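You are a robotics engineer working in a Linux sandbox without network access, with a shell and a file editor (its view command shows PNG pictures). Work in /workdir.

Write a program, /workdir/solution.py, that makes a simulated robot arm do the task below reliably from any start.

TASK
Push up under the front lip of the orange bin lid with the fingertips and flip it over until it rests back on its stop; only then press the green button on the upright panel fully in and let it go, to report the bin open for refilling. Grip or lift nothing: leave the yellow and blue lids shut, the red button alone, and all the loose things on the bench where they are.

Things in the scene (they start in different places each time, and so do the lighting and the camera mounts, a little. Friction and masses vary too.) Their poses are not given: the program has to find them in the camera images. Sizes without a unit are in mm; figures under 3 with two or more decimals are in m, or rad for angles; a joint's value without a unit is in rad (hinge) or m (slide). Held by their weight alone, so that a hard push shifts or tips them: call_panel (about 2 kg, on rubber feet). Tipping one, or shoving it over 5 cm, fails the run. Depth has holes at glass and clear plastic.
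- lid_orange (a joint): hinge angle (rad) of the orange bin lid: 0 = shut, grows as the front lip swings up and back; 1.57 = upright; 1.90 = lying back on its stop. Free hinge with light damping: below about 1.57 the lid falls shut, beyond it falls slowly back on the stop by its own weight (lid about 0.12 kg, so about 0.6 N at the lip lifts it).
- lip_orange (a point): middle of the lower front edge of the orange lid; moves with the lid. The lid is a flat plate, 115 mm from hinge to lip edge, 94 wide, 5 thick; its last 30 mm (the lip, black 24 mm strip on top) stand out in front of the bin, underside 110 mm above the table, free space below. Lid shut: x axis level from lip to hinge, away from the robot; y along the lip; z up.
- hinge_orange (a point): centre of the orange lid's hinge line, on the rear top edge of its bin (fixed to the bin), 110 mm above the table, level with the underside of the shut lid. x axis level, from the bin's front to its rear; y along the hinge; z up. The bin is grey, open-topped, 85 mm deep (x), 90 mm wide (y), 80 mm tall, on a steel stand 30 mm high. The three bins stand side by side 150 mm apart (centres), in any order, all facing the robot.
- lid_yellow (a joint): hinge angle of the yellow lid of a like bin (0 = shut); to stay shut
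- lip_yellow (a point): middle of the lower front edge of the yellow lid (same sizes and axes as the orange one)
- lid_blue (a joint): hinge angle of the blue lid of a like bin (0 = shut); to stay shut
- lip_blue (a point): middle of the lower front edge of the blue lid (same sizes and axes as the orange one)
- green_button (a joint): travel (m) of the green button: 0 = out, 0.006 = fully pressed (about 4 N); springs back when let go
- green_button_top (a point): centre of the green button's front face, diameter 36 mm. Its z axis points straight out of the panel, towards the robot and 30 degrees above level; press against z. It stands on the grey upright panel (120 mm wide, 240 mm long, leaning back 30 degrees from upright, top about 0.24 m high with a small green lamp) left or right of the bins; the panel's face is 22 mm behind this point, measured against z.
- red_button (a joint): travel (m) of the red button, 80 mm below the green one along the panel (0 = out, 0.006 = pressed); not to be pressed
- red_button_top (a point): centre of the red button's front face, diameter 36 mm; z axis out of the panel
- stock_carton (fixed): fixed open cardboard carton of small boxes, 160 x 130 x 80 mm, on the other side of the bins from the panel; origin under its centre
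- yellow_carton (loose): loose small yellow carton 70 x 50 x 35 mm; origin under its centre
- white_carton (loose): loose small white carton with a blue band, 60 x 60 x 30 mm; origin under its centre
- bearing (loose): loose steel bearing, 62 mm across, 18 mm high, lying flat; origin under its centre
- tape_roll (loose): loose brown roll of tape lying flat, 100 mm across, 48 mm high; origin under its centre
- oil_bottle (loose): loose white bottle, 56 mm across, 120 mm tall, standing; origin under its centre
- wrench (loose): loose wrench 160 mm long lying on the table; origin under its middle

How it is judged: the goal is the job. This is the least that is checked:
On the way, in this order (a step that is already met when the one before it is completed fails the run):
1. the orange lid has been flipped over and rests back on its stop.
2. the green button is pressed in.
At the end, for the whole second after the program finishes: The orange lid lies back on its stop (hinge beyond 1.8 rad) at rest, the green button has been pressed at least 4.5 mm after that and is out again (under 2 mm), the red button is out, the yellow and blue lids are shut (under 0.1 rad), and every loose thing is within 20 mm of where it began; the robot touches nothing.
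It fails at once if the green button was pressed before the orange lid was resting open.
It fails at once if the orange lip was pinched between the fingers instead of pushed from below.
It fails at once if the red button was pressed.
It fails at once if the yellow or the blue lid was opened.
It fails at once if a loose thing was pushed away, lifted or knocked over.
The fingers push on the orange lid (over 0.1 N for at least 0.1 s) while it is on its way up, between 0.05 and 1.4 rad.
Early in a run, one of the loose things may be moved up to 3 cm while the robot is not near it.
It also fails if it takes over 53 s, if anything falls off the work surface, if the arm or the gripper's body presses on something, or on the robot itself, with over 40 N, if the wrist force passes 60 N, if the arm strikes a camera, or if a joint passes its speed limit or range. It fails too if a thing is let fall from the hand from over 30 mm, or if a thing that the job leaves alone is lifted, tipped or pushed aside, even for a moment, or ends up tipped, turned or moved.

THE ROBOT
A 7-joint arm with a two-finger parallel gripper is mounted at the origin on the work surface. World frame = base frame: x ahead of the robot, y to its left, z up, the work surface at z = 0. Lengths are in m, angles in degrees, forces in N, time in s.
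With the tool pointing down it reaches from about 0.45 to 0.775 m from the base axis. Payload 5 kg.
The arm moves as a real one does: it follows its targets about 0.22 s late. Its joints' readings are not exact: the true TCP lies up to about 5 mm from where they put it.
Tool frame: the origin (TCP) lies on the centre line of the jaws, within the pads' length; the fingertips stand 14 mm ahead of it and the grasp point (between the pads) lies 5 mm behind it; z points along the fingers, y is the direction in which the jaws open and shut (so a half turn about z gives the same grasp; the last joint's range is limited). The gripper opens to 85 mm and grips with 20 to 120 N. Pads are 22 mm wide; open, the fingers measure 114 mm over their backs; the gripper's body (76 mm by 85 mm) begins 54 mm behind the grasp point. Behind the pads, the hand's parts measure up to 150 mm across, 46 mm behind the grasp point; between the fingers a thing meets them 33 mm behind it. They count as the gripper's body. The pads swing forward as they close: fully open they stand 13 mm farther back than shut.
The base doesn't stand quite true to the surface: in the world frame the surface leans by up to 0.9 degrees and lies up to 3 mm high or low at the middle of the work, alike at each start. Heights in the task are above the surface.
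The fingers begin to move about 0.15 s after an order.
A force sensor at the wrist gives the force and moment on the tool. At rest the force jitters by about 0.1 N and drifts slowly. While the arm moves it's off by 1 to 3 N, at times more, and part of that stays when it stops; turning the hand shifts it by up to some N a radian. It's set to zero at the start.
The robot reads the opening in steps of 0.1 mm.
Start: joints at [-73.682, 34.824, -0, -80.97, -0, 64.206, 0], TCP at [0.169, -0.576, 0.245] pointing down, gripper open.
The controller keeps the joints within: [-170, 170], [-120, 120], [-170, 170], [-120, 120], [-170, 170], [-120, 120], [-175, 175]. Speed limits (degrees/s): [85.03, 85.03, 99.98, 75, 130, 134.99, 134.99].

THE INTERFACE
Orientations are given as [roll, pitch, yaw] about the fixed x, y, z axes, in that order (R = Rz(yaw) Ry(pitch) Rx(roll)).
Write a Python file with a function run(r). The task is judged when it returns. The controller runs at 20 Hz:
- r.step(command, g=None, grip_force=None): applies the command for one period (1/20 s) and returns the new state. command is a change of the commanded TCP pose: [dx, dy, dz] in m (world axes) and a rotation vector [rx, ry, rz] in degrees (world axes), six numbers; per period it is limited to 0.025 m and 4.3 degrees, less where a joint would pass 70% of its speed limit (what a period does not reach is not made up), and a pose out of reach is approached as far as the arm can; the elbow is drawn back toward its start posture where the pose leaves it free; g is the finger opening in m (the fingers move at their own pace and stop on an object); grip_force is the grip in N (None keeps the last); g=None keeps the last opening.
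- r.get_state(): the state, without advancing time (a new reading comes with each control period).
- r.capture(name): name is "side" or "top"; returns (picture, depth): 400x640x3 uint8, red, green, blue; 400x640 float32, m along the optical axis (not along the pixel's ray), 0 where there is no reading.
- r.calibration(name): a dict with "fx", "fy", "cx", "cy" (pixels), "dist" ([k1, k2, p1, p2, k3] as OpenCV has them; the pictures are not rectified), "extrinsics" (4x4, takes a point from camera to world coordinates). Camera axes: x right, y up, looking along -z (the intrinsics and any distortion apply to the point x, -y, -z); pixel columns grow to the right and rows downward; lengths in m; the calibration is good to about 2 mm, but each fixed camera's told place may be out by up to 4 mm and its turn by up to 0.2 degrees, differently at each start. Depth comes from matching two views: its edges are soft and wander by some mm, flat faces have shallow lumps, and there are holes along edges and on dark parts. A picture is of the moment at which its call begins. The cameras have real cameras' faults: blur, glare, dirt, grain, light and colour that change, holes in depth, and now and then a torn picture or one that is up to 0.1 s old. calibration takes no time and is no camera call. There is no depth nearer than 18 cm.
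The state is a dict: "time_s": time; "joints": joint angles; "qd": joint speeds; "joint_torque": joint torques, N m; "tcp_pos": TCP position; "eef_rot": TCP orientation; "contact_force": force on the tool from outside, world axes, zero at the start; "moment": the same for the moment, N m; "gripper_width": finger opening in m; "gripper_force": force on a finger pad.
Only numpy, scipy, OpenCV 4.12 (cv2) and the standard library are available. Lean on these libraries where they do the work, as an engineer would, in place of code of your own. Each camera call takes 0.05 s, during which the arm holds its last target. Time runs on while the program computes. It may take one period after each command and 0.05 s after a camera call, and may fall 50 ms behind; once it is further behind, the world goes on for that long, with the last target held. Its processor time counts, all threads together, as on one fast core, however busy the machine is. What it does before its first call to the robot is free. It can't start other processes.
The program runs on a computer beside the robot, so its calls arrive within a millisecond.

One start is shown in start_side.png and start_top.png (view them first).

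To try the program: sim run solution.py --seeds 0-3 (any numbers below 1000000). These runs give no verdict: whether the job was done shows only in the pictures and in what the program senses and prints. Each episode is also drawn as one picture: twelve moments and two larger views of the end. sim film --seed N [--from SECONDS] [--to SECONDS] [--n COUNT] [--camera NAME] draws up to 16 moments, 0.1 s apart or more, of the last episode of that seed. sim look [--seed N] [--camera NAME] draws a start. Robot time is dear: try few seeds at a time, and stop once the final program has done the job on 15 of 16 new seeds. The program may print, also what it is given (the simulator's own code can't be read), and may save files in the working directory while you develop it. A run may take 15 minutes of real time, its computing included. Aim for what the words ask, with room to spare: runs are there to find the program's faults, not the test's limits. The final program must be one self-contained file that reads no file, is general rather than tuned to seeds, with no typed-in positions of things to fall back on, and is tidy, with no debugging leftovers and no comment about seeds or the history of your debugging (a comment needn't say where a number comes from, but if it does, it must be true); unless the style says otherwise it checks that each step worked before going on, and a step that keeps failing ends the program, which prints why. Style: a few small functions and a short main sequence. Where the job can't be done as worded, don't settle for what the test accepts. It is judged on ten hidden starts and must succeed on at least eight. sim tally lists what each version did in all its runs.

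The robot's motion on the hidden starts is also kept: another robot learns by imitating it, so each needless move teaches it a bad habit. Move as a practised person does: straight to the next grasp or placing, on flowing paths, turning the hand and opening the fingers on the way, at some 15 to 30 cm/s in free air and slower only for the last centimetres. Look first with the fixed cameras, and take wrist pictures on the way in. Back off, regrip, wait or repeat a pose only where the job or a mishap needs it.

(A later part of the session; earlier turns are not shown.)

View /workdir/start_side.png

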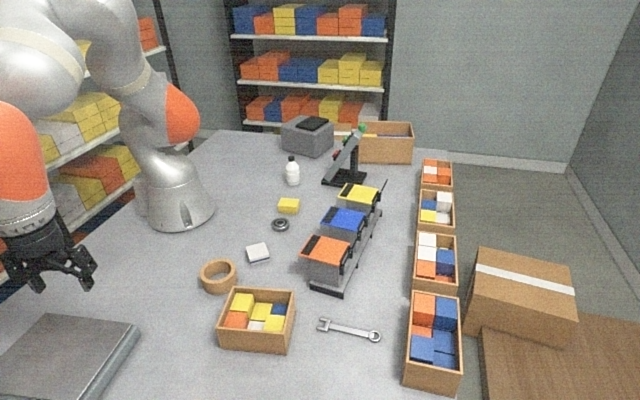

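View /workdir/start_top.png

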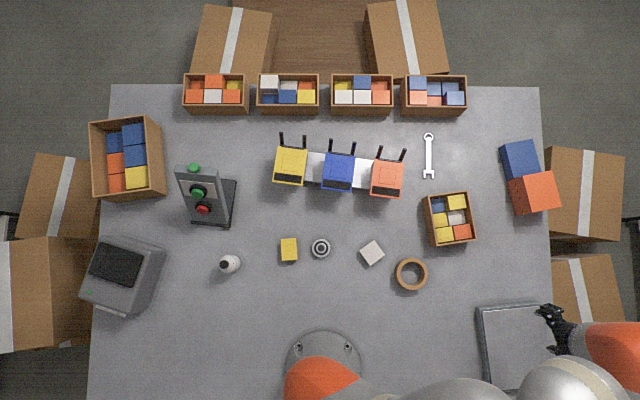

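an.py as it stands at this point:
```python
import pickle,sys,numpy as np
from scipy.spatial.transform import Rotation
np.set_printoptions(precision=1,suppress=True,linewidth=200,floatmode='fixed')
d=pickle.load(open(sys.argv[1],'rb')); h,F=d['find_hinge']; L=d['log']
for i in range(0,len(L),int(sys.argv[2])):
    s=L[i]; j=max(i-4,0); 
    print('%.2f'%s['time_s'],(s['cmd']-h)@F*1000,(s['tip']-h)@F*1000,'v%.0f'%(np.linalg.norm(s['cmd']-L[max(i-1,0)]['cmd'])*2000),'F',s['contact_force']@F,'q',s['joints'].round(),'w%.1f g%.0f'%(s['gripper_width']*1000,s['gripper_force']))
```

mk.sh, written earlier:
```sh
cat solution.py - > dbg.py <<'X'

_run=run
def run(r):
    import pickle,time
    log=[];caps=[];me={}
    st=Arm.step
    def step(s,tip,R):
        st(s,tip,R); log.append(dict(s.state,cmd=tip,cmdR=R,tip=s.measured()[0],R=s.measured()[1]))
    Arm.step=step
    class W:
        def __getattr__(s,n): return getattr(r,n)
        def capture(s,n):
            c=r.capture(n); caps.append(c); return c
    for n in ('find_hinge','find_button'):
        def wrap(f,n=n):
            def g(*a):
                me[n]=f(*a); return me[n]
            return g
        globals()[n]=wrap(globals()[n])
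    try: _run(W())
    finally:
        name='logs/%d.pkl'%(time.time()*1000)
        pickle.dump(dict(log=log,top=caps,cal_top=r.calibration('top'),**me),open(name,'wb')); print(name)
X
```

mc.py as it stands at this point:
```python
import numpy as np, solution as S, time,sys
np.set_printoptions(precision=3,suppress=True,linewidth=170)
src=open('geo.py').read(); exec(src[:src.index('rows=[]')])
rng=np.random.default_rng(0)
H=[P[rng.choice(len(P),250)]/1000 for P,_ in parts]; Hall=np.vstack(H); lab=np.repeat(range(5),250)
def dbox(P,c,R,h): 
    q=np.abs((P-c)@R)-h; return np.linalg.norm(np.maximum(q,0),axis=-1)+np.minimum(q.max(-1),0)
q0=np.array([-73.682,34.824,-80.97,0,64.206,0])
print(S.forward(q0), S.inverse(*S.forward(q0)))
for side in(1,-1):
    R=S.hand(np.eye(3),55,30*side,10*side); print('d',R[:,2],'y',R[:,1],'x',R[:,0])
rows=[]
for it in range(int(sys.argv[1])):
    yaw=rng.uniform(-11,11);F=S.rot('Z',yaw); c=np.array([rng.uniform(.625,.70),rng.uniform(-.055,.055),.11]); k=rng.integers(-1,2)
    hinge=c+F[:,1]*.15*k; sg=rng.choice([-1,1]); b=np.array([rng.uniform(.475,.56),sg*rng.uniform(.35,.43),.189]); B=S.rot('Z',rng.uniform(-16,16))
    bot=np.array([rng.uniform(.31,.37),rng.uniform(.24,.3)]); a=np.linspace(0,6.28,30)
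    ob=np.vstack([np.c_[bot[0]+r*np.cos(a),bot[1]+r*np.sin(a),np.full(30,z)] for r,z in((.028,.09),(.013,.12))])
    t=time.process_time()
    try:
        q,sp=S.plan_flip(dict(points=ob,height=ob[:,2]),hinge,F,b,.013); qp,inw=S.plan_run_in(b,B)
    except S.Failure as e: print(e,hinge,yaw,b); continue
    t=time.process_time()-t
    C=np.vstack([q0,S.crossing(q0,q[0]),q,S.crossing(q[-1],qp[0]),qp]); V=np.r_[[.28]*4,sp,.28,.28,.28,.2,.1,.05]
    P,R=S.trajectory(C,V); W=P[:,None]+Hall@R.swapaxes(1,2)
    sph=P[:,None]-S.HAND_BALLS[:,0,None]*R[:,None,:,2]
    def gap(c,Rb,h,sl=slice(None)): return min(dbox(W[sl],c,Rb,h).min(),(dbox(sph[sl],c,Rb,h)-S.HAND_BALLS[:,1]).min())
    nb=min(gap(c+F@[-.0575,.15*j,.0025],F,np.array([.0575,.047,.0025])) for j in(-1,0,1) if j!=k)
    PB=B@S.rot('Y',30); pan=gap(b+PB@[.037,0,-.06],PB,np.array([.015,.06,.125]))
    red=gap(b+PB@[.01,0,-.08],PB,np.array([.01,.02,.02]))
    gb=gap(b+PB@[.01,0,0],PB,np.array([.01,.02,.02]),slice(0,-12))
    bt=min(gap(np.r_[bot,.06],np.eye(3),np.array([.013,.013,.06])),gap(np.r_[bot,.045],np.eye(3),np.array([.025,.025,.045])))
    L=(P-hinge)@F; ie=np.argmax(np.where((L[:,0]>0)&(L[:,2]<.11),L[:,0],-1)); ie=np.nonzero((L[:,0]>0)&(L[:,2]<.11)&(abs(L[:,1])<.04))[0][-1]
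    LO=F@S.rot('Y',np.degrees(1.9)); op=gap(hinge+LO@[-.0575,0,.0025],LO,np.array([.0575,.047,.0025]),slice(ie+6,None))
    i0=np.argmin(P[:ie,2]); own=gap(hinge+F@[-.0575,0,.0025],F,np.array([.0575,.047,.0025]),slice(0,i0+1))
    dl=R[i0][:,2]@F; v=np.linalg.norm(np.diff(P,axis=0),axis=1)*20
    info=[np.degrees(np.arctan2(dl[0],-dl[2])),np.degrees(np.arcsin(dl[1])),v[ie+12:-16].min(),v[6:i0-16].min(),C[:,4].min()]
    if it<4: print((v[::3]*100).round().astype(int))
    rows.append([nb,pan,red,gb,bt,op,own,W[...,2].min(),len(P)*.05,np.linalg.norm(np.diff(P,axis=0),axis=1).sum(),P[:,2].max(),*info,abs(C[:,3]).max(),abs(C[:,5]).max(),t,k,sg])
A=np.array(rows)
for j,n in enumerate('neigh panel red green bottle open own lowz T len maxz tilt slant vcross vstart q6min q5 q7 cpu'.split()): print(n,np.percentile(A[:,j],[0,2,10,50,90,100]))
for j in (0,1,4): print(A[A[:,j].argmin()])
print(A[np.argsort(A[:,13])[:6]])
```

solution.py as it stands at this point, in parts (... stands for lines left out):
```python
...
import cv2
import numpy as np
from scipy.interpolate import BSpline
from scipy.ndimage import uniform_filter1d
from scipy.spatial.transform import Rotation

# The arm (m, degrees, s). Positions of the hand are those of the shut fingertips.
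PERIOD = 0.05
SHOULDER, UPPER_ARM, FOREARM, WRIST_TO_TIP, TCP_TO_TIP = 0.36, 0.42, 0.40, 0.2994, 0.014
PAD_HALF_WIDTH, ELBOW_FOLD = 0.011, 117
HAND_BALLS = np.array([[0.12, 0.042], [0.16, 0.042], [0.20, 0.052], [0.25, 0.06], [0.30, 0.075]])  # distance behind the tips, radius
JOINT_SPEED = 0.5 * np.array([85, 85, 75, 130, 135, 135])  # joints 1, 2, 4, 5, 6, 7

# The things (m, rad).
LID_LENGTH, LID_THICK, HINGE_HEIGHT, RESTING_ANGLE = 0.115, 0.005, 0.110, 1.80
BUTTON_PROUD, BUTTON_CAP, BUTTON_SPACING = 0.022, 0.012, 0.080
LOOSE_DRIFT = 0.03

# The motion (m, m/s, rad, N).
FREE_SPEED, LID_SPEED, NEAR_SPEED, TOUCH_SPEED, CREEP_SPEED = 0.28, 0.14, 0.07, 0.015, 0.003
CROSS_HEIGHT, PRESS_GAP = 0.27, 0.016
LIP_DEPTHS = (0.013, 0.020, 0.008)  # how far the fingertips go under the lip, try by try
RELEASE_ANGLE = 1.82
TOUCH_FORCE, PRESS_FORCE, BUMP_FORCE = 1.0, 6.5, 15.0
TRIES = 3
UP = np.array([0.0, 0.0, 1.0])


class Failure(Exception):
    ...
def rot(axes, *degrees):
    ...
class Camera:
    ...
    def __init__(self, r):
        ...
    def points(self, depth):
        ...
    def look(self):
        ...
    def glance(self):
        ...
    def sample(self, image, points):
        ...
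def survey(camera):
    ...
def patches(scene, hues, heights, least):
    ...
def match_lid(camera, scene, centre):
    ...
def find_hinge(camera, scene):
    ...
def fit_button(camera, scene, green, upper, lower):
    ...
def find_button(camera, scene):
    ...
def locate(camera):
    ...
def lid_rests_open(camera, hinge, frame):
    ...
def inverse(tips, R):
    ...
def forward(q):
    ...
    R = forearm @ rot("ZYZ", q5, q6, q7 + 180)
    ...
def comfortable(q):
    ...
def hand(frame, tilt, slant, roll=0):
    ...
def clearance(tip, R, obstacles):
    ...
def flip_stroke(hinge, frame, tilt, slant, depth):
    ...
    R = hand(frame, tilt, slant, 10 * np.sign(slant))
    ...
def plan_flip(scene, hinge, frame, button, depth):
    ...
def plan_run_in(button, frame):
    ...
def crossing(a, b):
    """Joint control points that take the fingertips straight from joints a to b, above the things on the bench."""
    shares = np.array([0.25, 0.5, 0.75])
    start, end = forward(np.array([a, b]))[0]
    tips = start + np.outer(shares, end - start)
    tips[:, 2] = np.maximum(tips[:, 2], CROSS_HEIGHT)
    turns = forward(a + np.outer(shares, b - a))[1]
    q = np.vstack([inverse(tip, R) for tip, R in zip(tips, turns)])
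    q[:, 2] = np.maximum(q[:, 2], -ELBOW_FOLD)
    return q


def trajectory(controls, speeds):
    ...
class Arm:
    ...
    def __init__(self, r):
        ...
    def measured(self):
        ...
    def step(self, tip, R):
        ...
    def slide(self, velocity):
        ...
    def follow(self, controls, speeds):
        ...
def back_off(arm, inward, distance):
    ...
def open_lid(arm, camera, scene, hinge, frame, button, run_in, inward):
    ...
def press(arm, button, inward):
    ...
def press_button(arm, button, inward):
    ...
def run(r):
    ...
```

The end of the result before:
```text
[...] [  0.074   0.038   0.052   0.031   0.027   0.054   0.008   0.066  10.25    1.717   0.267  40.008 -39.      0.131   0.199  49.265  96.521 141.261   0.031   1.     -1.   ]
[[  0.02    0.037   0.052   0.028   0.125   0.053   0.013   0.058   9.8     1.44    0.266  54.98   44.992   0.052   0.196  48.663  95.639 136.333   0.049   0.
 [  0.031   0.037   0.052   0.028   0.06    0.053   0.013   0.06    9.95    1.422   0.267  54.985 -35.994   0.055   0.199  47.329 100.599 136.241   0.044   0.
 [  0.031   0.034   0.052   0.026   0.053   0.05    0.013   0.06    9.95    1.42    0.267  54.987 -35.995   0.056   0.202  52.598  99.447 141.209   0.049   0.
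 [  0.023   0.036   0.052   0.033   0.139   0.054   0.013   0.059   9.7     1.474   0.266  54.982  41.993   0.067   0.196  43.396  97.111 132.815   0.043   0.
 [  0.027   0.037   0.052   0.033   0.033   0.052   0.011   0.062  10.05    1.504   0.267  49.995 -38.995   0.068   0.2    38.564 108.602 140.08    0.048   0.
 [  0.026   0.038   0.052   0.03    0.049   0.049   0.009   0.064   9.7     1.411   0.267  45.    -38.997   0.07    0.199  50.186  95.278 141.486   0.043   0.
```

```bash
cd /workdir; sed -i -E "s/arc\[-1\] \+ [0-9.]+ \* back/arc[-1] + 0.04 * back/" solution.py; sh mk.sh; sim run dbg.py --seeds 4,10,27,32 | grep -v logs/; python3 rep.py 4
sed 's/^LIP_DEPTHS = (0.013,/LIP_DEPTHS = (-0.018,/' dbg.py > miss.py; sim run miss.py --seeds 19;
```

```text
seed 4: ran (14.03 s, 0.18 s of it while the program computed)
  peaks (forces smoothed over 0.04 s; joint_speed as a share of its limit): {'wrist_N': 10.38, 'joint_speed': 0.63}
  printed:
    Done: the orange lid rests open and the green button was pressed.
seed 10: ran (12.05 s)
  peaks (forces smoothed over 0.04 s; joint_speed as a share of its limit): {'wrist_N': 10.83, 'joint_speed': 0.37}
  printed:
    Done: the orange lid rests open and the green button was pressed.
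seed 27: ran (11.33 s, 0.13 s of it while the program computed)
  peaks (forces smoothed over 0.04 s; joint_speed as a share of its limit): {'wrist_N': 10.59, 'joint_speed': 0.39}
  printed:
    Done: the orange lid rests open and the green button was pressed.
seed 32: ran (13.02 s, 0.12 s of it while the program computed)
  peaks (forces smoothed over 0.04 s; joint_speed as a share of its limit): {'wrist_N': 8.36, 'joint_speed': 0.49}
  printed:
    Done: the orange lid rests open and the green button was pressed.
seed 4 drawn, picture: /workdir/pics/film_16_4.png
seed 10 drawn, picture: /workdir/pics/film_16_10.png
seed 27 drawn, picture: /workdir/pics/film_16_27.png
seed 32 drawn, picture: /workdir/pics/film_16_32.png
4 run
839330.pkl hinge [ 663.3 -171.1  114.7] btn [ 551.4 -415.3  199.9] hues [57, 21] score 0.96 [(111, 32, 126), (122, 56, 1)] ang [1.91, 1.91]
    tilt 55 slant 30 contact [-108.4   21.3  -21.4] end [ 7.1 21.4 85.5] gt 1.45 Fmax 2.7 touch -3.4 stop 2.6 lat 0.1 Fp 11.8
    qmax [ 99.0  70.0  59.0 115.0  61.0  71.0 125.0] q6min 10 qd% [34.0 36.0 25.0 29.0 23.0 30.0 39.0]
840457.pkl hinge [680.0 -33.2 110.3] btn [ 499.3 -356.5  192.1] hues [58, 20] score 0.96 [(122, 49, 130), (117, 77, 1)] ang [1.9, 1.92]
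    tilt 55 slant 48 contact [-108.5   21.0  -14.5] end [ 6.7 21.0 85.6] gt 1.35 Fmax 2.2 touch -1.9 stop 3.8 lat 0.1 Fp 11.1
    qmax [ 96.0  75.0  50.0 114.0  73.0  74.0 140.0] q6min 23 qd% [37.0 36.0 22.0 27.0 20.0 26.0 34.0]
841405.pkl hinge [639.5  11.9 110.6] btn [486.4 372.9 186.5] hues [49, 21] score 0.96 [(111, 28, 135), (102, 37, 1)] ang [1.92, 1.91]
    tilt 45 slant -42 contact [-109.8  -21.1  -16.2] end [  5.9 -21.2  87.5] gt 1.40 Fmax 2.9 touch 1.9 stop 8.5 lat 0.1 Fp 8.9
    qmax [ 74.0  52.0  14.0 116.0  85.0  72.0 128.0] q6min 39 qd% [49.0 24.0 10.0 27.0 25.0 10.0 33.0]
844748.pkl hinge [ 657.3 -152.5  110.7] btn [549.1 373.7 181.1] hues [45, 17] score 0.95 [(130, 48, 128), (138, 86, 2)] ang [1.92, 1.9]
    tilt 55 slant 39 contact [-108.3   21.2  -11.7] end [ 7.2 22.1 86.5] gt 1.35 Fmax 3.3 touch 0.4 stop 6.4 lat 0.1 Fp 10.1
    qmax [ 85.0  71.0  49.0 114.0 102.0  85.0 144.0] q6min 23 qd% [63.0 35.0 24.0 37.0 42.0 30.0 54.0]
seed 19: ran (18.55 s, 0.15 s of it while the program computed)
  peaks (forces smoothed over 0.04 s; joint_speed as a share of its limit): {'wrist_N': 7.46, 'joint_speed': 0.45}
  printed:
    Done: the orange lid rests open and the green button was pressed.
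    logs/1799220883648.pkl
seed 19 drawn, picture: /workdir/pics/film_17_19.png
1 run
```

```bash
cd /workdir; for f in 839330 844748; do python3 an.py logs/*$f.pkl 8 | cut -c1-160; echo; done
```

View /workdir/pics/film_17_19.png

View /workdir/pics/film_16_4.png

```text
0.33 [-471.3 -427.8  117.0] [-472.9 -430.1  116.6] v0 F [-0.1  0.0 -0.0] q [-74.0  35.0  -0.0 -81.0   0.0  64.0  -0.0] w85.4 g0
0.73 [-414.1 -353.2  132.5] [-446.8 -395.4  122.6] v28 F [-0.3 -0.1  1.1] q [-76.0  34.0   4.0 -82.0   4.0  67.0  -8.0] w43.9 g0
1.13 [-344.3 -267.0  148.6] [-380.3 -312.1  140.0] v28 F [0.2 0.3 0.6] q [-81.0  32.0  14.0 -87.0  14.0  71.0 -28.0] w0.0 g0
1.53 [-274.4 -179.6  152.2] [-310.0 -225.2  150.0] v28 F [ 0.1 -0.3  0.5] q [-84.0  32.0  23.0 -94.0  25.0  69.0 -47.0] w0.0 g0
1.93 [-205.2  -98.8  132.9] [-239.5 -139.6  145.7] v26 F [0.1 0.7 1.5] q [ -86.0   34.0   32.0 -102.0   37.0   61.0  -67.0] w0.0 g0
2.33 [-156.6  -39.0   76.2] [-177.6  -68.8  107.3] v22 F [0.2 0.6 0.5] q [ -85.0   42.0   40.0 -110.0   48.0   47.0  -87.0] w0.0 g0
2.73 [-139.3   -3.0   10.6] [-145.7  -20.6   43.9] v17 F [1.0 0.5 1.2] q [ -84.0   54.0   46.0 -114.0   56.0   31.0 -106.0] w0.0 g0
3.13 [-125.2   13.6  -34.6] [-133.8    5.3  -13.9] v10 F [0.0 0.6 0.2] q [ -84.0   65.0   49.0 -114.0   59.0   20.0 -118.0] w0.0 g0
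3.53 [-107.7   21.5  -28.4] [-113.7   18.6  -36.3] v7 F [-0.3  0.8  0.1] q [ -81.0   70.0   50.0 -112.0   60.0   16.0 -121.0] w0.0 g0
3.93 [-107.0   21.6    3.6] [-108.2   21.4  -14.2] v10 F [-0.9  1.0 -0.3] q [ -81.0   67.0   51.0 -113.0   60.0   16.0 -118.0] w0.0 g0
4.33 [-85.8  21.5  50.4] [-99.6  21.1  26.4] v14 F [-1.2  1.9  0.1] q [ -80.0   61.0   52.0 -113.0   60.0   19.0 -111.0] w0.0 g0
4.73 [-38.9  21.4  79.2] [-64.5  21.0  65.6] v14 F [-1.1  0.4  0.1] q [ -74.0   55.0   50.0 -109.0   59.0   23.0 -103.0] w0.0 g0
5.13 [ 5.9 21.5 84.0] [-15.5  21.1  82.8] v9 F [-0.7  0.8  0.4] q [ -67.0   53.0   47.0 -102.0   57.0   25.0  -96.0] w0.0 g0
5.53 [-10.5  12.2 106.0] [ 5.0 20.4 89.8] v17 F [ 0.5  0.8 -0.0] q [-65.0  53.0  45.0 -99.0  56.0  26.0 -92.0] w0.0 g0
5.93 [-50.8 -57.8 149.1] [-29.2 -17.4 129.3] v27 F [0.3 1.2 1.2] q [ -72.0   47.0   48.0 -103.0   57.0   27.0  -94.0] w0.0 g0
6.33 [ -96.7 -157.9  152.9] [ -72.1 -106.2  153.5] v28 F [0.4 0.4 1.6] q [ -83.0   43.0   50.0 -106.0   59.0   26.0 -102.0] w0.0 g0
6.73 [-129.8 -238.7  116.9] [-114.9 -201.0  138.4] v19 F [-0.9 -0.0  0.3] q [ -93.0   46.0   52.0 -107.0   60.0   22.0 -115.0] w0.0 g0
7.13 [-113.5 -250.7   93.6] [-121.3 -247.9  101.9] v3 F [-0.5  0.1  0.6] q [ -96.0   53.0   54.0 -105.0   61.0   16.0 -124.0] w0.0 g0
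7.58 [-108.9 -250.4   90.9] [-111.6 -250.5   92.5] v1 F [-0.2  0.7  0.5] q [ -95.0   56.0   55.0 -104.0   60.0   14.0 -125.0] w0.0 g0
7.98 [-103.8 -250.0   87.9] [-106.5 -250.2   89.5] v1 F [-0.0  0.6  0.7] q [ -95.0   57.0   55.0 -104.0   58.0   13.0 -124.0] w0.0 g0
8.38 [ -99.1 -249.8   85.2] [-101.3 -249.9   86.5] v0 F [-1.6  0.7  1.5] q [ -95.0   58.0   56.0 -103.0   56.0   11.0 -122.0] w0.0 g1
8.78 [ -98.0 -249.7   84.6] [ -98.7 -249.7   85.0] v0 F [-2.8  1.0  2.2] q [ -95.0   59.0   57.0 -103.0   53.0   11.0 -120.0] w0.0 g2
9.18 [ -97.0 -249.6   84.0] [ -97.6 -249.6   84.4] v0 F [-3.3  0.8  2.6] q [ -95.0   59.0   58.0 -103.0   51.0   10.0 -118.0] w0.0 g2
9.58 [-103.2 -250.0   87.6] [ -96.7 -249.6   84.0] v9 F [-7.5  0.8  6.2] q [ -95.0   60.0   58.0 -103.0   48.0   10.0 -115.0] w0.0 g5
9.98 [-139.4 -252.3  108.6] [-124.3 -251.6  100.1] v4 F [-0.3  0.9  0.6] q [ -99.0   57.0   59.0 -106.0   45.0   12.0 -113.0] w0.0 g0

0.38 [-432.1 -477.3  121.0] [-433.5 -479.7  120.6] v0 F [-0.2  0.0 -0.1] q [-74.0  35.0  -0.0 -81.0   0.0  64.0  -0.0] w85.4 g0
0.78 [-382.9 -397.2  135.7] [-411.0 -442.6  126.2] v28 F [ 0.4 -0.1 -0.0] q [-76.0  34.0   4.0 -82.0   4.0  68.0  -8.0] w43.9 g0
1.18 [-322.6 -304.0  151.6] [-353.5 -352.7  143.0] v28 F [0.0 0.4 0.2] q [-80.0  32.0  14.0 -86.0  13.0  73.0 -27.0] w0.0 g0
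1.58 [-262.5 -209.6  155.7] [-293.0 -258.9  153.1] v28 F [ 0.7 -0.9 -0.5] q [-84.0  32.0  23.0 -93.0  24.0  72.0 -45.0] w0.0 g0
1.98 [-202.0 -120.9  138.6] [-232.2 -165.9  150.0] v26 F [1.3 0.2 0.7] q [ -85.0   35.0   31.0 -101.0   35.0   66.0  -64.0] w0.0 g0
2.38 [-157.2  -54.0   84.0] [-176.9  -87.2  114.0] v23 F [ 1.5 -0.3 -0.8] q [ -84.0   43.0   39.0 -108.0   46.0   53.0  -84.0] w0.0 g0
2.78 [-140.2  -12.1   18.7] [-146.4  -32.7   52.1] v18 F [ 0.4 -0.2 -0.2] q [ -83.0   55.0   44.0 -113.0   53.0   38.0 -103.0] w0.0 g0
3.18 [-128.8    9.0  -30.1] [-135.5   -1.4   -7.0] v11 F [ 1.4  0.1 -0.1] q [ -82.0   65.0   46.0 -113.0   57.0   28.0 -115.0] w0.0 g0
3.58 [-108.2   21.0  -33.1] [-117.1   15.8  -36.6] v6 F [ 1.2  0.4 -0.7] q [ -79.0   71.0   47.0 -111.0   58.0   23.0 -118.0] w0.0 g0
3.98 [-108.0   21.4   -3.2] [-108.5   21.1  -19.2] v9 F [ 0.8 -0.4 -0.5] q [ -78.0   69.0   48.0 -111.0   59.0   23.0 -116.0] w0.0 g0
4.38 [-92.2  21.3  43.0] [-103.0   21.1   18.3] v14 F [-1.5  0.4 -1.3] q [ -78.0   63.0   49.0 -112.0   59.0   25.0 -112.0] w0.0 g1
4.78 [-48.3  21.3  76.0] [-72.6  20.8  60.3] v14 F [-0.5 -0.7  0.7] q [ -74.0   57.0   48.0 -109.0   59.0   28.0 -104.0] w0.0 g0
5.18 [-0.5 21.3 84.5] [-23.9  20.9  81.7] v10 F [ 0.5 -0.1  0.2] q [ -68.0   56.0   46.0 -102.0   58.0   31.0  -96.0] w-0.0 g0
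5.58 [ 0.3 29.8 98.0] [ 7.2 22.1 86.5] v14 F [ 1.9  0.1 -0.8] q [-63.0  56.0  44.0 -97.0  56.0  32.0 -93.0] w-0.0 g0
5.98 [-21.7  93.3 128.3] [ -9.2  58.9 113.9] v20 F [ 0.7 -1.0 -0.7] q [-59.0  51.0  40.0 -95.0  52.0  41.0 -81.0] w-0.0 g0
6.38 [-52.6 147.0 139.6] [-35.3 123.0 134.9] v13 F [ 1.7 -0.4 -0.6] q [-46.0  46.0  32.0 -87.0  40.0  57.0 -57.0] w-0.0 g0
6.78 [-83.0 179.4 140.9] [-67.8 164.3 139.4] v11 F [ 0.9 -0.4 -1.3] q [-31.0  44.0  23.0 -78.0  27.0  71.0 -32.0] w-0.0 g0
7.18 [-108.9  221.0  141.7] [-96.4 198.2 139.2] v14 F [ 1.9 -0.9 -0.1] q [-13.0  43.0  14.0 -70.0  12.0  82.0  -8.0] w0.0 g0
7.58 [-131.2  278.0  144.5] [-120.8  248.1  140.7] v15 F [ 1.1 -0.0  0.2] q [  8.0  41.0   6.0 -68.0  -4.0  85.0  15.0] w0.0 g0
7.98 [-140.3  327.9  148.5] [-137.5  302.2  144.7] v11 F [0.5 1.8 0.2] q [ 29.0  38.0  -2.0 -75.0 -21.0  79.0  38.0] w0.0 g0
8.38 [-136.2  373.2  150.6] [-137.4  347.3  149.4] v12 F [-0.5  0.4  0.2] q [ 46.0  36.0 -10.0 -86.0 -37.0  66.0  63.0] w0.0 g0
8.78 [-147.2  431.8  139.1] [-136.9  399.2  147.6] v18 F [0.9 0.9 1.0] q [ 60.0  36.0 -18.0 -97.0 -55.0  51.0  88.0] w0.0 g0
9.18 [-185.4  486.5  105.4] [-162.7  461.0  125.4] v17 F [-0.5  0.7  0.8] q [  71.0   37.0  -25.0 -107.0  -76.0   37.0  117.0] w0.0 g0
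9.58 [-186.4  505.5   79.2] [-189.5  499.4   90.1] v4 F [ 0.2 -0.2  0.2] q [  74.0   39.0  -27.0 -112.0  -95.0   28.0  140.0] w0.0 g0
10.03 [-181.2  506.8   76.1] [-183.8  506.0   77.8] v1 F [ 0.2 -0.1 -0.1] q [  72.0   40.0  -26.0 -111.0  -99.0   27.0  144.0] w0.0 g0
10.43 [-176.2  508.0   73.1] [-178.8  507.3   74.7] v1 F [-0.1 -0.1  0.2] q [  71.0   41.0  -25.0 -110.0 -100.0   28.0  144.0] w0.0 g0
10.83 [-171.1  509.2   70.1] [-173.8  508.5   71.7] v1 F [ 0.6 -0.2 -0.0] q [  69.0   41.0  -23.0 -110.0 -101.0   28.0  144.0] w0.0 g0
11.23 [-168.1  509.9   68.3] [-169.1  509.6   68.9] v0 F [-1.4 -0.7  1.8] q [  67.0   41.0  -21.0 -109.0 -101.0   29.0  144.0] w-0.0 g1
11.63 [-167.1  510.1   67.7] [-167.6  510.0   68.1] v0 F [-2.0 -1.0  2.1] q [  66.0   41.0  -20.0 -109.0 -102.0   30.0  144.0] w-0.0 g2
12.03 [-166.1  510.4   67.1] [-166.6  510.2   67.5] v0 F [-1.9 -1.4  2.7] q [  65.0   41.0  -19.0 -109.0 -102.0   30.0  144.0] w-0.0 g2
12.43 [-188.7  505.0   80.5] [-171.1  509.2   70.1] v14 F [ 0.0 -0.3  0.2] q [  64.0   40.0  -18.0 -109.0 -102.0   31.0  143.0] w-0.0 g1
```

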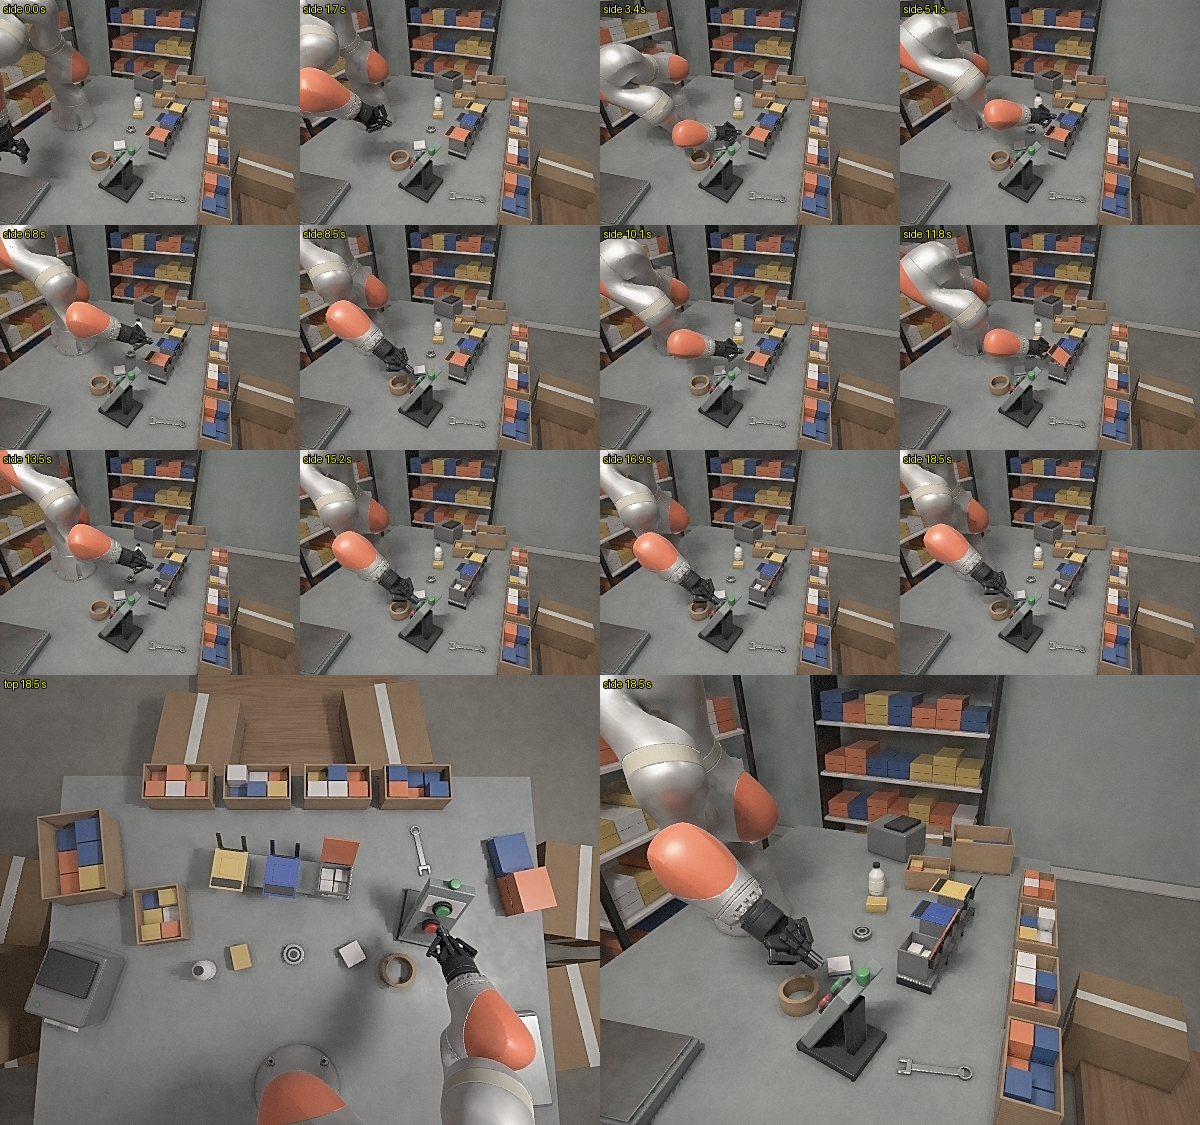

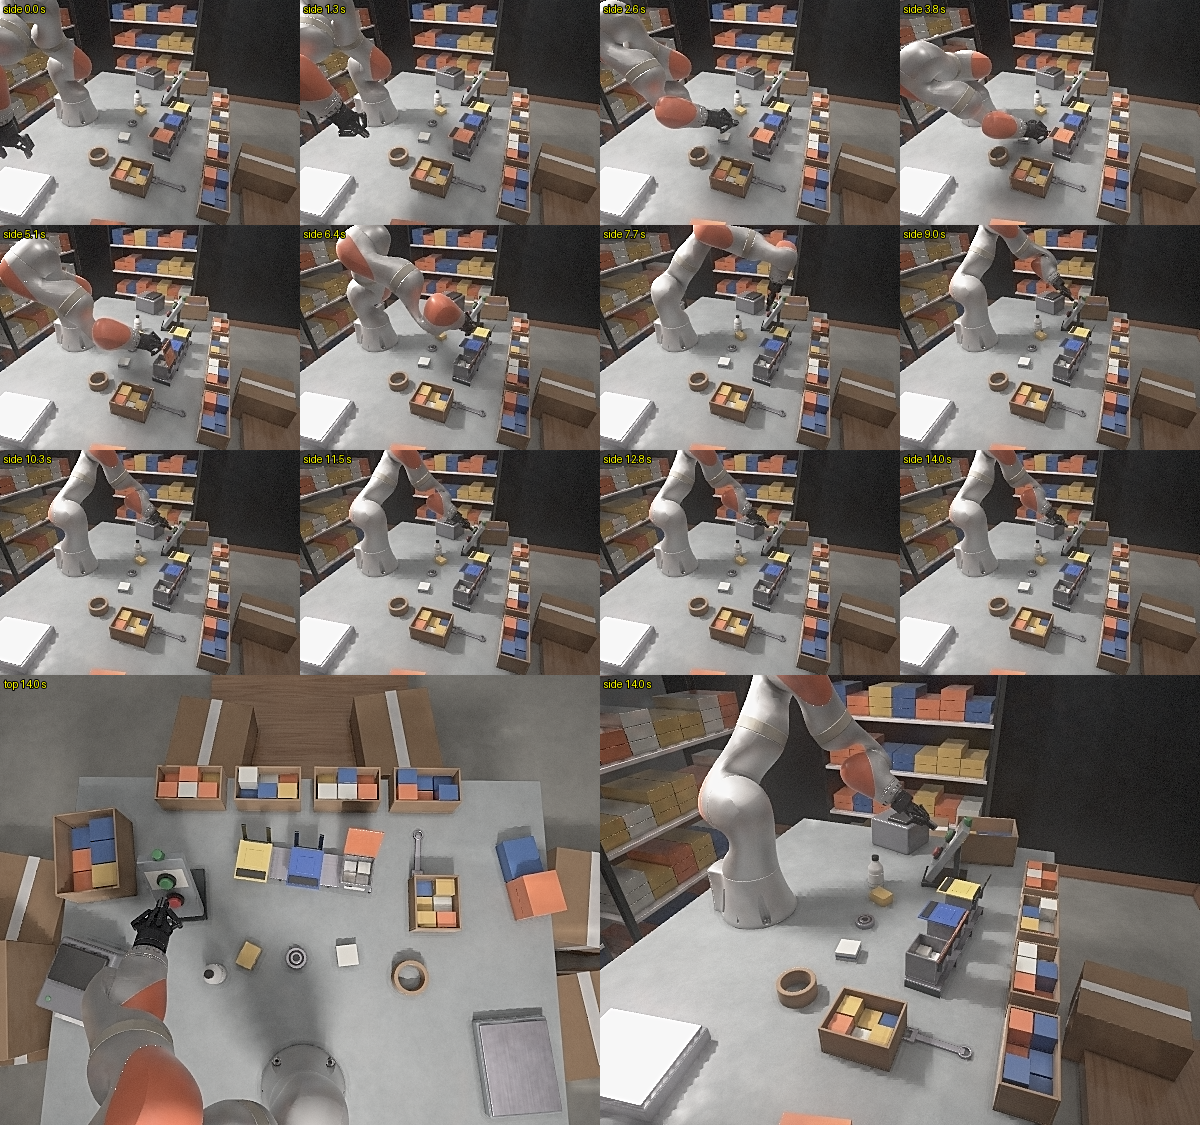

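```bash
cd /workdir; cat > emu.py <<'E'
import numpy as np,pickle,glob
from scipy.spatial.transform import Rotation as Ro
Q0=np.radians([-73.682,34.824,0,-80.97,0,64.206,0]); LIM=np.radians([85,85,100,75,130,135,135])
def rz(a): c,s=np.cos(a),np.sin(a); return np.array([[c,-s,0],[s,c,0],[0,0,1]])
def ry(a): c,s=np.cos(a),np.sin(a); return np.array([[c,0,s],[0,1,0],[-s,0,c]])
def fk(q):
    R=np.eye(3);p=np.array([0,0,.36]);ax=[];ps=[]
    for i,(l) in enumerate([0,.42,0,.4,0,.2994,0]):
        if i%2==0: ax.append(R[:,2]); R=R@rz(q[i])
        else: sg=-1 if i==3 else 1; ax.append(sg*R[:,1]); R=R@ry(sg*q[i])
        ps.append(p); p=p+l*R[:,2]
    ax=np.array(ax); return p,R@rz(np.pi),np.vstack([np.cross(ax,p-np.array(ps)).T,ax.T]),ps[3]
def emu(P,Rs,k,cap,W=np.ones(7)):
    q=Q0.copy();out=[]
    for p,R in zip(P,Rs):
        J=fk(q)[2]; n=np.linalg.svd(J)[2][-1]; q=q+n*np.clip(k*(n@(W*(Q0-q))),-cap,cap)
        for _ in range(2):
            a,b,J,_=fk(q); q=q+np.linalg.pinv(J)@np.r_[p-a,Ro.from_matrix(R@b.T).as_rotvec()]
        out.append(q)
    return np.array(out)
if __name__=='__main__':
    Ls=[pickle.load(open(f,'rb'))['log'] for f in sorted(glob.glob('logs/*.pkl'))[-5:-1]]
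    for k in(.01,.02,.03,.05,.1,.3):
      for cap in (.005,.01,.02,1):
        e=[]
        for L in Ls:
            q=np.degrees(emu([s['cmd'] for s in L],[s['cmdR'] for s in L],k,cap)); m=np.array([s['joints'] for s in L]); e.append(np.abs(q[:-4]-m[4:])[:,2].max())
        print(k,cap,np.round(e,1))
E
python3 emu.py
```

```text
0.01 0.005 [12.  25.8 51.5 33. ]
0.01 0.01 [15.8 29.3 51.5 47.7]
0.01 0.02 [16.5 29.4 51.5 48.9]
0.01 1 [16.5 29.4 51.5 48.9]
0.02 0.005 [12.4 26.1 53.7 35.7]
0.02 0.01 [17.4 31.7 53.7 54.1]
0.02 0.02 [21.2 32.4 53.7 61.4]
0.02 1 [21.6 32.4 53.7 61.5]
0.03 0.005 [12.5 26.2 54.3 36.9]
0.03 0.01 [17.8 32.3 54.3 55.4]
0.03 0.02 [22.8 33.1 54.3 65.1]
0.03 1 [23.9 33.2 54.3 65.5]
0.05 0.005 [12.8 26.4 54.6 37.9]
0.05 0.01 [18.1 32.8 54.6 56.5]
0.05 0.02 [24.1 33.4 54.6 67.1]
0.05 1 [25.5 33.4 54.6 68.1]
0.1 0.005 [13.  26.6 54.6 38.8]
0.1 0.01 [18.5 33.2 54.6 57.5]
0.1 0.02 [25.1 33.4 54.6 68.7]
0.1 1 [25.7 33.4 54.6 73. ]
0.3 0.005 [13.3 26.8 54.3 39.4]
0.3 0.01 [19.1 33.3 54.3 58.9]
0.3 0.02 [25.6 33.3 54.3 70.9]
0.3 1 [25.6 33.3 54.3 75.6]
```

```bash
cd /workdir; cat > fit.py <<'E'
from emu import *
X=[];Y=[]
Ls=[pickle.load(open(f,'rb'))['log'] for f in sorted(glob.glob('logs/*.pkl'))]
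for L in Ls:
    q=np.radians([s['joints'] for s in L])
    for i in range(5,len(q)-1):
        m=(q[i]+q[i+1])/2; n=np.linalg.svd(fk(m)[2])[2][-1]; X.append(n*(Q0-m)); Y.append(n@(q[i+1]-q[i]))
X=np.array(X);Y=np.array(Y); w=np.linalg.lstsq(X,Y,rcond=None)[0]; print(w.round(4),Y.std(),(X@w-Y).std())
for L in Ls:
    q=np.degrees(emu([s['cmd'] for s in L],[s['cmdR'] for s in L],1,1,w)); m=np.array([s['joints'] for s in L]); print(np.abs(q[:-4]-m[4:]).max(0).round(1),(abs(np.diff(np.radians(q),axis=0))*20/LIM).max().round(2))
np.save('w.npy',w)
E
python3 fit.py
```

```text
[-0.0008  0.0223  0.0204  0.      0.0175  0.0162  0.0016] 0.0031603556939301548 0.0008313169542455605
[0.9 0.6 1.1 0.7 0.7 0.7 0.9] 0.61
[0.9 0.5 1.1 0.6 0.8 0.5 0.9] 0.56
[0.8 0.5 1.2 0.6 0.8 0.7 0.8] 0.52
[0.8 0.5 1.2 0.6 0.8 0.6 1.1] 0.55
[0.9 0.5 1.3 0.7 0.8 0.7 1. ] 0.55
[1.3 0.6 1.5 0.7 0.8 1.  0.8] 0.53
[1.9 1.9 2.3 0.7 5.5 1.9 4.4] 0.39
[1.3 1.2 1.7 0.8 1.5 1.5 0.9] 0.38
[1.7 0.6 2.1 0.7 1.  1.3 0.7] 0.5
[1.6 0.9 2.1 0.6 1.5 1.1 1.5] 0.64
[0.8 0.7 1.  0.8 0.7 0.9 1. ] 0.48
```

```bash
cd /workdir; python3 - <<'E'
s=open('solution.py').read()
a='''    turns = forward(a + np.outer(shares, b - a))[1]
    q = np.vstack([inverse(tip, R) for tip, R in zip(tips, turns)])
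'''
b='''    blend = a + np.outer(shares, b - a)
    if abs(b[3] - a[3]) > 140:  # the wrist changes sides: bend it less, or the fingers would swing back
        blend[:, 4] -= [10, 25, 10]
    q = np.vstack([inverse(tip, R) for tip, R in zip(tips, forward(blend)[1])])
'''
assert a in s
s=s.replace(a,b).replace("JOINT_SPEED = 0.5 * np.array([85, 85, 75, 130, 135, 135])","JOINT_SPEED = np.array([40, 42, 37, 65, 67, 67])")
open('solution.py','w').write(s)
s=open('mc.py').read()
s=s.replace("    rows.append([","""    import emu; Pe=np.vstack([P,P[-1]+np.outer(np.linspace(0,.025,55),inw)]); Re=np.vstack([R,[R[-1]]*55]); qe=emu.emu(Pe,Re,1,1,np.load('w.npy'))
    fr=(abs(np.diff(qe,axis=0))*20/emu.LIM).max(0); E2.append([*fr,np.degrees(qe[:,5].min()),*np.degrees(abs(qe).max(0)),min(emu.fk(x)[3][2] for x in qe[::5])])
    rows.append([""").replace("rows=[]\nfor it","rows=[];E2=[]\nfor it")
s+="\nprint(np.percentile(E2,[0,5,50,95,100],axis=0).round(2))\n"
open('mc.py','w').write(s)
E
python3 mc.py 250 | tail -48 | grep -v '^ \[  0.0'
```

```text
       [-0.96 , -0.281, -0.   ],
       [ 0.   ,  0.   , -1.   ]])) [[-73.682  34.824 -80.97   -0.     64.206  -0.   ]]
d [ 0.709  0.5   -0.497] y [ 0.304 -0.853 -0.425] x [ 0.636 -0.15   0.757]
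d [ 0.709 -0.5   -0.497] y [-0.304 -0.853  0.425] x [0.636 0.15  0.757]
[11 28 28 27 26 24 23 22 21 21 21 22 22 23 25 27 27 26 26 25 23 22 21 19 17 15 12  9  7  6  7  8 10 12 14 14 14 14 13 12  9  3 12 18 22 25 27 28 28 27 25 21 13  8  3]
[11 28 28 27 26 24 23 22 21 21 21 21 22 23 25 27 27 27 26 25 24 23 21 20 18 16 13 10  8  6  7  7  9 11 13 14 14 14 14 12 10  6  7 15 19 20 19 16 14 13 13 14 17 21 23 23
 21 17 13 11 10 11 13 15 17 19 17 11  7  2]
[11 28 27 26 24 22 21 21 21 21 21 22 23 25 27 26 25 24 23 21 20 18 15 13 10  8  6  7  7  8 11 13 14 14 14 14 13 10  7  6 15 20 23 25 27 28 28 28 28 27 25 23 19 11  7  2]
[11 28 28 28 28 26 24 23 22 21 20 20 21 21 22 23 26 27 26 25 24 22 21 19 17 14 12  9  6  6  7  8 10 13 14 14 14 14 13 11  9  4 14 19 23 26 28 28 26 23 16 10  4  0]
neigh [0.015 0.017 0.023 0.071 0.075 0.081]
panel [0.019 0.025 0.034 0.037 0.038 0.038]
red [0.046 0.052 0.052 0.052 0.052 0.053]
green [0.023 0.026 0.029 0.037 0.045 0.051]
bottle [0.027 0.028 0.033 0.128 0.358 0.443]
open [0.045 0.046 0.048 0.055 0.069 0.075]
own [0.006 0.007 0.01  0.013 0.014 0.015]
lowz [0.057 0.058 0.059 0.06  0.064 0.067]
T [ 6.6    6.848  7.195  8.625 10.35  10.85 ]
len [1.15  1.213 1.296 1.486 1.702 1.804]
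maxz [0.266 0.266 0.266 0.27  0.27  0.284]
tilt [40.001 40.005 45.002 54.987 54.993 55.   ]
slant [-50.99  -42.06  -38.995  17.999  41.993  50.99 ]
vcross [0.047 0.061 0.072 0.244 0.265 0.27 ]
vstart [0.191 0.194 0.196 0.199 0.204 0.21 ]
q6min [20.663 34.602 38.561 46.29  53.489 58.431]
q5 [ 83.986  88.082  91.549  99.384 108.519 120.482]
q7 [122.098 128.807 133.945 140.14  145.627 164.285]
cpu [0.015 0.019 0.022 0.029 0.05  0.068]
[  0.015   0.037   0.052   0.05    0.032   0.058   0.013   0.057   8.3     1.492   0.274  54.974 -50.99    0.249   0.2    37.385 111.462 141.04    0.031   0.      1.   ]
[  0.077   0.019   0.052   0.041   0.347   0.061   0.012   0.058   6.85    1.213   0.27   54.981  47.991   0.269   0.201  56.227  89.538 140.682   0.056  -1.     -1.   ]
[  0.074   0.038   0.052   0.034   0.027   0.054   0.008   0.066  10.25    1.701   0.267  40.01  -39.001   0.123   0.196  49.265  96.521 141.261   0.028   1.     -1.   ]
[[  0.031   0.037   0.052   0.031   0.06    0.052   0.013   0.06    9.95    1.404   0.267  54.985 -35.994   0.047   0.199  47.329 100.599 136.241   0.036   0.
   -1.   ]
    1.   ]
   -1.   ]
   -1.   ]
    1.   ]
    1.   ]]
[[  0.25   0.22   0.07   0.25   0.17   0.09   0.3  -15.09  73.28  45.99   8.67 113.34  52.89  64.17 114.41   0.43]
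 [  0.33   0.23   0.08   0.26   0.19   0.09   0.31  -3.76  73.3   49.54  13.1  113.6   57.33  67.68 119.22   0.47]
 [  0.51   0.35   0.24   0.29   0.29   0.27   0.48  22.09  87.48  69.52  49.24 115.19  89.69  72.08 136.76   0.51]
 [  0.6    0.47   0.37   0.33   0.47   0.37   0.6   42.62 103.71  75.59  66.65 116.76 108.64  76.2  151.84   0.63]
 [  1.18   3.27   2.27   0.36   1.08   2.21   1.35  45.79 112.35  79.98  78.35 116.99 123.75  77.78 166.76   0.65]]
```

```bash
cd /workdir; python3 - <<'E'
s=open('mc.py').read()
s=s.replace("    rows.append([","""    sp_=(abs(np.diff(qe,axis=0))*20/emu.LIM).max(1); j6=qe[:,5].argmin()
    if sp_.max()>.66 or qe[:,5].min()<np.radians(6): print('BAD',k,sg,hinge,round(yaw),b,'byaw %.0f'%np.degrees(np.arctan2(B[1,0],B[0,0])),np.round(info[:2]),'sp %.2f at %d'%(sp_.max(),sp_.argmax()),'q6min at',j6,'i0,ie,n',i0,ie,len(P),np.degrees(qe[j6]).round())
    rows.append([""")
open('mc.py','w').write(s)
E
python3 mc.py 250 | grep BAD
```

```text
BAD 1 -1 [0.666 0.187 0.11 ] 6 [ 0.539 -0.388  0.189] byaw -6 [ 45. -27.] sp 3.27 at 198 q6min at 203 i0,ie,n 85 128 209 [-107.   75.   77. -114.   67.  -15. -143.]
BAD -1 -1 [ 0.63  -0.138  0.11 ] -7 [ 0.538 -0.397  0.189] byaw -9 [55. 42.] sp 0.41 at 130 q6min at 194 i0,ie,n 60 102 140 [ -96.   60.   61. -108.   42.   -1. -104.]
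BAD 1 -1 [0.659 0.132 0.11 ] -9 [ 0.554 -0.369  0.189] byaw -7 [ 55. -24.] sp 0.75 at 202 q6min at 207 i0,ie,n 84 128 211 [ -98.   60.   66. -112.   73.   -4. -136.]
BAD 0 -1 [ 0.673 -0.032  0.11 ] 7 [ 0.486 -0.423  0.189] byaw -3 [55. 33.] sp 0.43 at 123 q6min at 212 i0,ie,n 66 109 158 [-105.   63.   63. -110.   47.    5. -120.]
BAD 1 -1 [0.703 0.177 0.11 ] -11 [ 0.548 -0.35   0.189] byaw 4 [55. -9.] sp 0.54 at 168 q6min at 271 i0,ie,n 88 132 217 [ -97.   65.   64. -109.   35.    3. -108.]
BAD 0 -1 [0.657 0.007 0.11 ] -4 [ 0.514 -0.398  0.189] byaw -15 [ 50. -42.] sp 0.58 at 152 q6min at 250 i0,ie,n 76 119 196 [ -93.   52.   55. -109.   61.    4. -113.]
BAD 1 -1 [0.672 0.105 0.11 ] 0 [ 0.543 -0.417  0.189] byaw -4 [ 50. -33.] sp 0.58 at 160 q6min at 260 i0,ie,n 82 124 206 [ -98.   65.   64. -105.   40.    0. -110.]
BAD 0 -1 [ 0.683 -0.046  0.11 ] 4 [ 0.548 -0.379  0.189] byaw 2 [55. 36.] sp 0.40 at 121 q6min at 207 i0,ie,n 66 109 153 [ -97.   64.   63. -107.   41.    4. -113.]
BAD -1 -1 [ 0.693 -0.196  0.11 ] 1 [ 0.489 -0.38   0.189] byaw -16 [55. 18.] sp 0.46 at 45 q6min at 61 i0,ie,n 59 102 140 [ -84.   77.   59. -111.   51.    0. -117.]
BAD 0 -1 [ 0.681 -0.026  0.11 ] 0 [ 0.547 -0.398  0.189] byaw -11 [55. 42.] sp 0.62 at 144 q6min at 152 i0,ie,n 68 110 157 [-100.   61.   67. -111.   67.   -7. -129.]
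BAD 0 -1 [0.665 0.012 0.11 ] -7 [ 0.529 -0.417  0.189] byaw -7 [ 55. -36.] sp 2.15 at 196 q6min at 200 i0,ie,n 77 120 205 [-107.   71.   74. -112.   71.  -10. -146.]
BAD -1 -1 [ 0.662 -0.114  0.11 ] -6 [ 0.548 -0.364  0.189] byaw -1 [55. 42.] sp 0.68 at 133 q6min at 140 i0,ie,n 63 105 144 [-103.   67.   70. -113.   69.   -5. -142.]
BAD -1 1 [ 0.698 -0.145  0.11 ] 4 [0.506 0.365 0.189] byaw 6 [55. 21.] sp 0.59 at 139 q6min at 64 i0,ie,n 62 105 185 [ -79.   75.   57. -111.   52.    4. -116.]
BAD 1 -1 [0.646 0.193 0.11 ] 9 [ 0.541 -0.43   0.189] byaw -13 [ 45. -33.] sp 1.19 at 196 q6min at 197 i0,ie,n 86 128 212 [ -92.   45.   51. -112.   96.   15. -144.]
BAD 0 -1 [ 0.69  -0.024  0.11 ] 9 [ 0.518 -0.428  0.189] byaw -8 [55. 30.] sp 0.45 at 124 q6min at 214 i0,ie,n 67 110 160 [-102.   66.   65. -109.   20.   -4.  -90.]
BAD 0 -1 [0.644 0.045 0.11 ] -4 [ 0.558 -0.362  0.189] byaw -9 [ 50. -39.] sp 1.96 at 191 q6min at 196 i0,ie,n 78 121 202 [-100.   65.   72. -113.   69.  -11. -134.]
BAD -1 -1 [ 0.677 -0.191  0.11 ] -6 [ 0.552 -0.412  0.189] byaw -2 [55. 30.] sp 0.41 at 114 q6min at 193 i0,ie,n 59 102 139 [ -97.   65.   63. -104.   28.    2.  -99.]
BAD -1 1 [ 0.681 -0.17   0.11 ] 2 [0.488 0.364 0.189] byaw 11 [55. 21.] sp 0.58 at 134 q6min at 62 i0,ie,n 60 103 182 [ -83.   75.   57. -112.   54.    4. -119.]
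BAD 0 -1 [0.651 0.044 0.11 ] -2 [ 0.557 -0.364  0.189] byaw -5 [ 45. -39.] sp 0.57 at 153 q6min at 251 i0,ie,n 77 120 197 [ -92.   59.   61. -108.   37.   -0.  -99.]
BAD -1 1 [ 0.688 -0.163  0.11 ] -3 [0.531 0.372 0.189] byaw 2 [55. 27.] sp 0.60 at 140 q6min at 64 i0,ie,n 61 104 190 [ -81.   76.   57. -112.   57.    6. -120.]
BAD -1 1 [ 0.712 -0.193  0.11 ] 9 [0.517 0.416 0.189] byaw -10 [45. -3.] sp 0.54 at 134 q6min at 60 i0,ie,n 61 105 187 [ -71.   61.   50. -111.   29.  -10. -100.]
BAD -1 -1 [ 0.696 -0.107  0.11 ] 10 [ 0.478 -0.417  0.189] byaw -2 [55. 18.] sp 0.48 at 120 q6min at 65 i0,ie,n 63 105 151 [ -78.   76.   58. -113.   52.    2. -118.]
BAD -1 -1 [ 0.623 -0.185  0.11 ] -11 [ 0.552 -0.407  0.189] byaw -4 [55. 42.] sp 0.80 at 125 q6min at 131 i0,ie,n 58 100 135 [-102.   67.   69. -109.   72.   -5. -144.]
BAD 0 -1 [ 0.663 -0.05   0.11 ] 5 [ 0.499 -0.418  0.189] byaw -2 [55. 36.] sp 0.41 at 120 q6min at 209 i0,ie,n 65 107 155 [-103.   62.   61. -109.   59.    6. -131.]
BAD -1 -1 [ 0.653 -0.145  0.11 ] 10 [ 0.497 -0.421  0.189] byaw -5 [55. 21.] sp 0.45 at 114 q6min at 196 i0,ie,n 59 101 142 [-105.   66.   65. -110.   29.   -0. -102.]
BAD 0 -1 [ 0.69 -0.04  0.11] -3 [ 0.516 -0.386  0.189] byaw -2 [55. 42.] sp 0.43 at 124 q6min at 211 i0,ie,n 68 110 157 [-103.   66.   66. -112.   38.   -1. -111.]
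BAD -1 -1 [ 0.686 -0.144  0.11 ] -2 [ 0.549 -0.375  0.189] byaw -11 [55. 30.] sp 0.47 at 116 q6min at 139 i0,ie,n 62 104 142 [ -98.   59.   66. -113.   43.   -6. -104.]
BAD -1 -1 [ 0.702 -0.136  0.11 ] 10 [ 0.559 -0.369  0.189] byaw -0 [55. 15.] sp 0.48 at 117 q6min at 196 i0,ie,n 62 104 142 [ -96.   65.   65. -108.   14.   -2.  -85.]
BAD -1 -1 [ 0.716 -0.123  0.11 ] 11 [ 0.552 -0.417  0.189] byaw -5 [55. 12.] sp 0.53 at 48 q6min at 64 i0,ie,n 63 106 148 [ -79.   79.   62. -112.   46.   -6. -115.]
BAD -1 -1 [ 0.66  -0.198  0.11 ] -2 [ 0.52  -0.368  0.189] byaw -5 [55. 27.] sp 0.46 at 112 q6min at 189 i0,ie,n 58 100 135 [ -98.   59.   62. -111.   32.    2.  -96.]
BAD -1 1 [ 0.667 -0.194  0.11 ] 9 [0.529 0.38  0.189] byaw 0 [55. 12.] sp 0.59 at 138 q6min at 60 i0,ie,n 58 102 188 [ -86.   73.   56. -113.   50.    5. -119.]
BAD 1 -1 [0.659 0.2   0.11 ] -5 [ 0.544 -0.362  0.189] byaw -1 [ 50. -18.] sp 0.85 at 204 q6min at 206 i0,ie,n 88 131 214 [ -95.   49.   53. -115.   96.   15. -156.]
BAD -1 -1 [ 0.681 -0.203  0.11 ] 4 [ 0.522 -0.411  0.189] byaw -5 [55. 15.] sp 0.49 at 113 q6min at 192 i0,ie,n 58 101 138 [-101.   65.   65. -109.   14.   -2.  -84.]
BAD -1 -1 [ 0.655 -0.135  0.11 ] -3 [ 0.521 -0.388  0.189] byaw -7 [55. 36.] sp 0.39 at 115 q6min at 196 i0,ie,n 61 103 142 [ -98.   59.   61. -110.   40.    1. -104.]
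BAD -1 1 [ 0.703 -0.154  0.11 ] 4 [0.49  0.402 0.189] byaw -12 [55. 18.] sp 0.59 at 142 q6min at 63 i0,ie,n 62 105 188 [ -82.   79.   61. -112.   50.   -3. -117.]
BAD 1 -1 [0.648 0.191 0.11 ] 4 [ 0.535 -0.364  0.189] byaw -12 [ 45. -27.] sp 0.57 at 157 q6min at 258 i0,ie,n 86 128 204 [ -91.   52.   56. -110.   51.    3. -104.]
BAD 1 -1 [0.669 0.126 0.11 ] 1 [ 0.546 -0.357  0.189] byaw 2 [ 45. -30.] sp 0.60 at 191 q6min at 257 i0,ie,n 82 124 203 [ -98.   65.   65. -110.   51.    0. -124.]
BAD -1 -1 [ 0.646 -0.102  0.11 ] 0 [ 0.541 -0.392  0.189] byaw -6 [55. 39.] sp 2.88 at 131 q6min at 138 i0,ie,n 62 104 145 [-107.   72.   75. -114.   64.  -12. -138.]
BAD 0 -1 [ 0.699 -0.046  0.11 ] -1 [ 0.553 -0.396  0.189] byaw -5 [55. 39.] sp 0.43 at 124 q6min at 153 i0,ie,n 67 110 156 [-101.   66.   68. -110.   51.   -5. -122.]
BAD -1 -1 [ 0.708 -0.142  0.11 ] 6 [ 0.486 -0.425  0.189] byaw -10 [55. 18.] sp 0.47 at 48 q6min at 64 i0,ie,n 62 105 149 [ -80.   78.   60. -111.   50.   -1. -116.]
BAD -1 -1 [ 0.689 -0.153  0.11 ] 4 [ 0.512 -0.352  0.189] byaw 7 [55. 21.] sp 0.50 at 116 q6min at 63 i0,ie,n 61 103 141 [ -80.   74.   56. -111.   53.    6. -118.]
BAD -1 1 [ 0.714 -0.172  0.11 ] 6 [0.551 0.352 0.189] byaw 10 [55. 12.] sp 0.60 at 138 q6min at 61 i0,ie,n 61 105 186 [ -83.   80.   62. -112.   45.   -7. -114.]
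```

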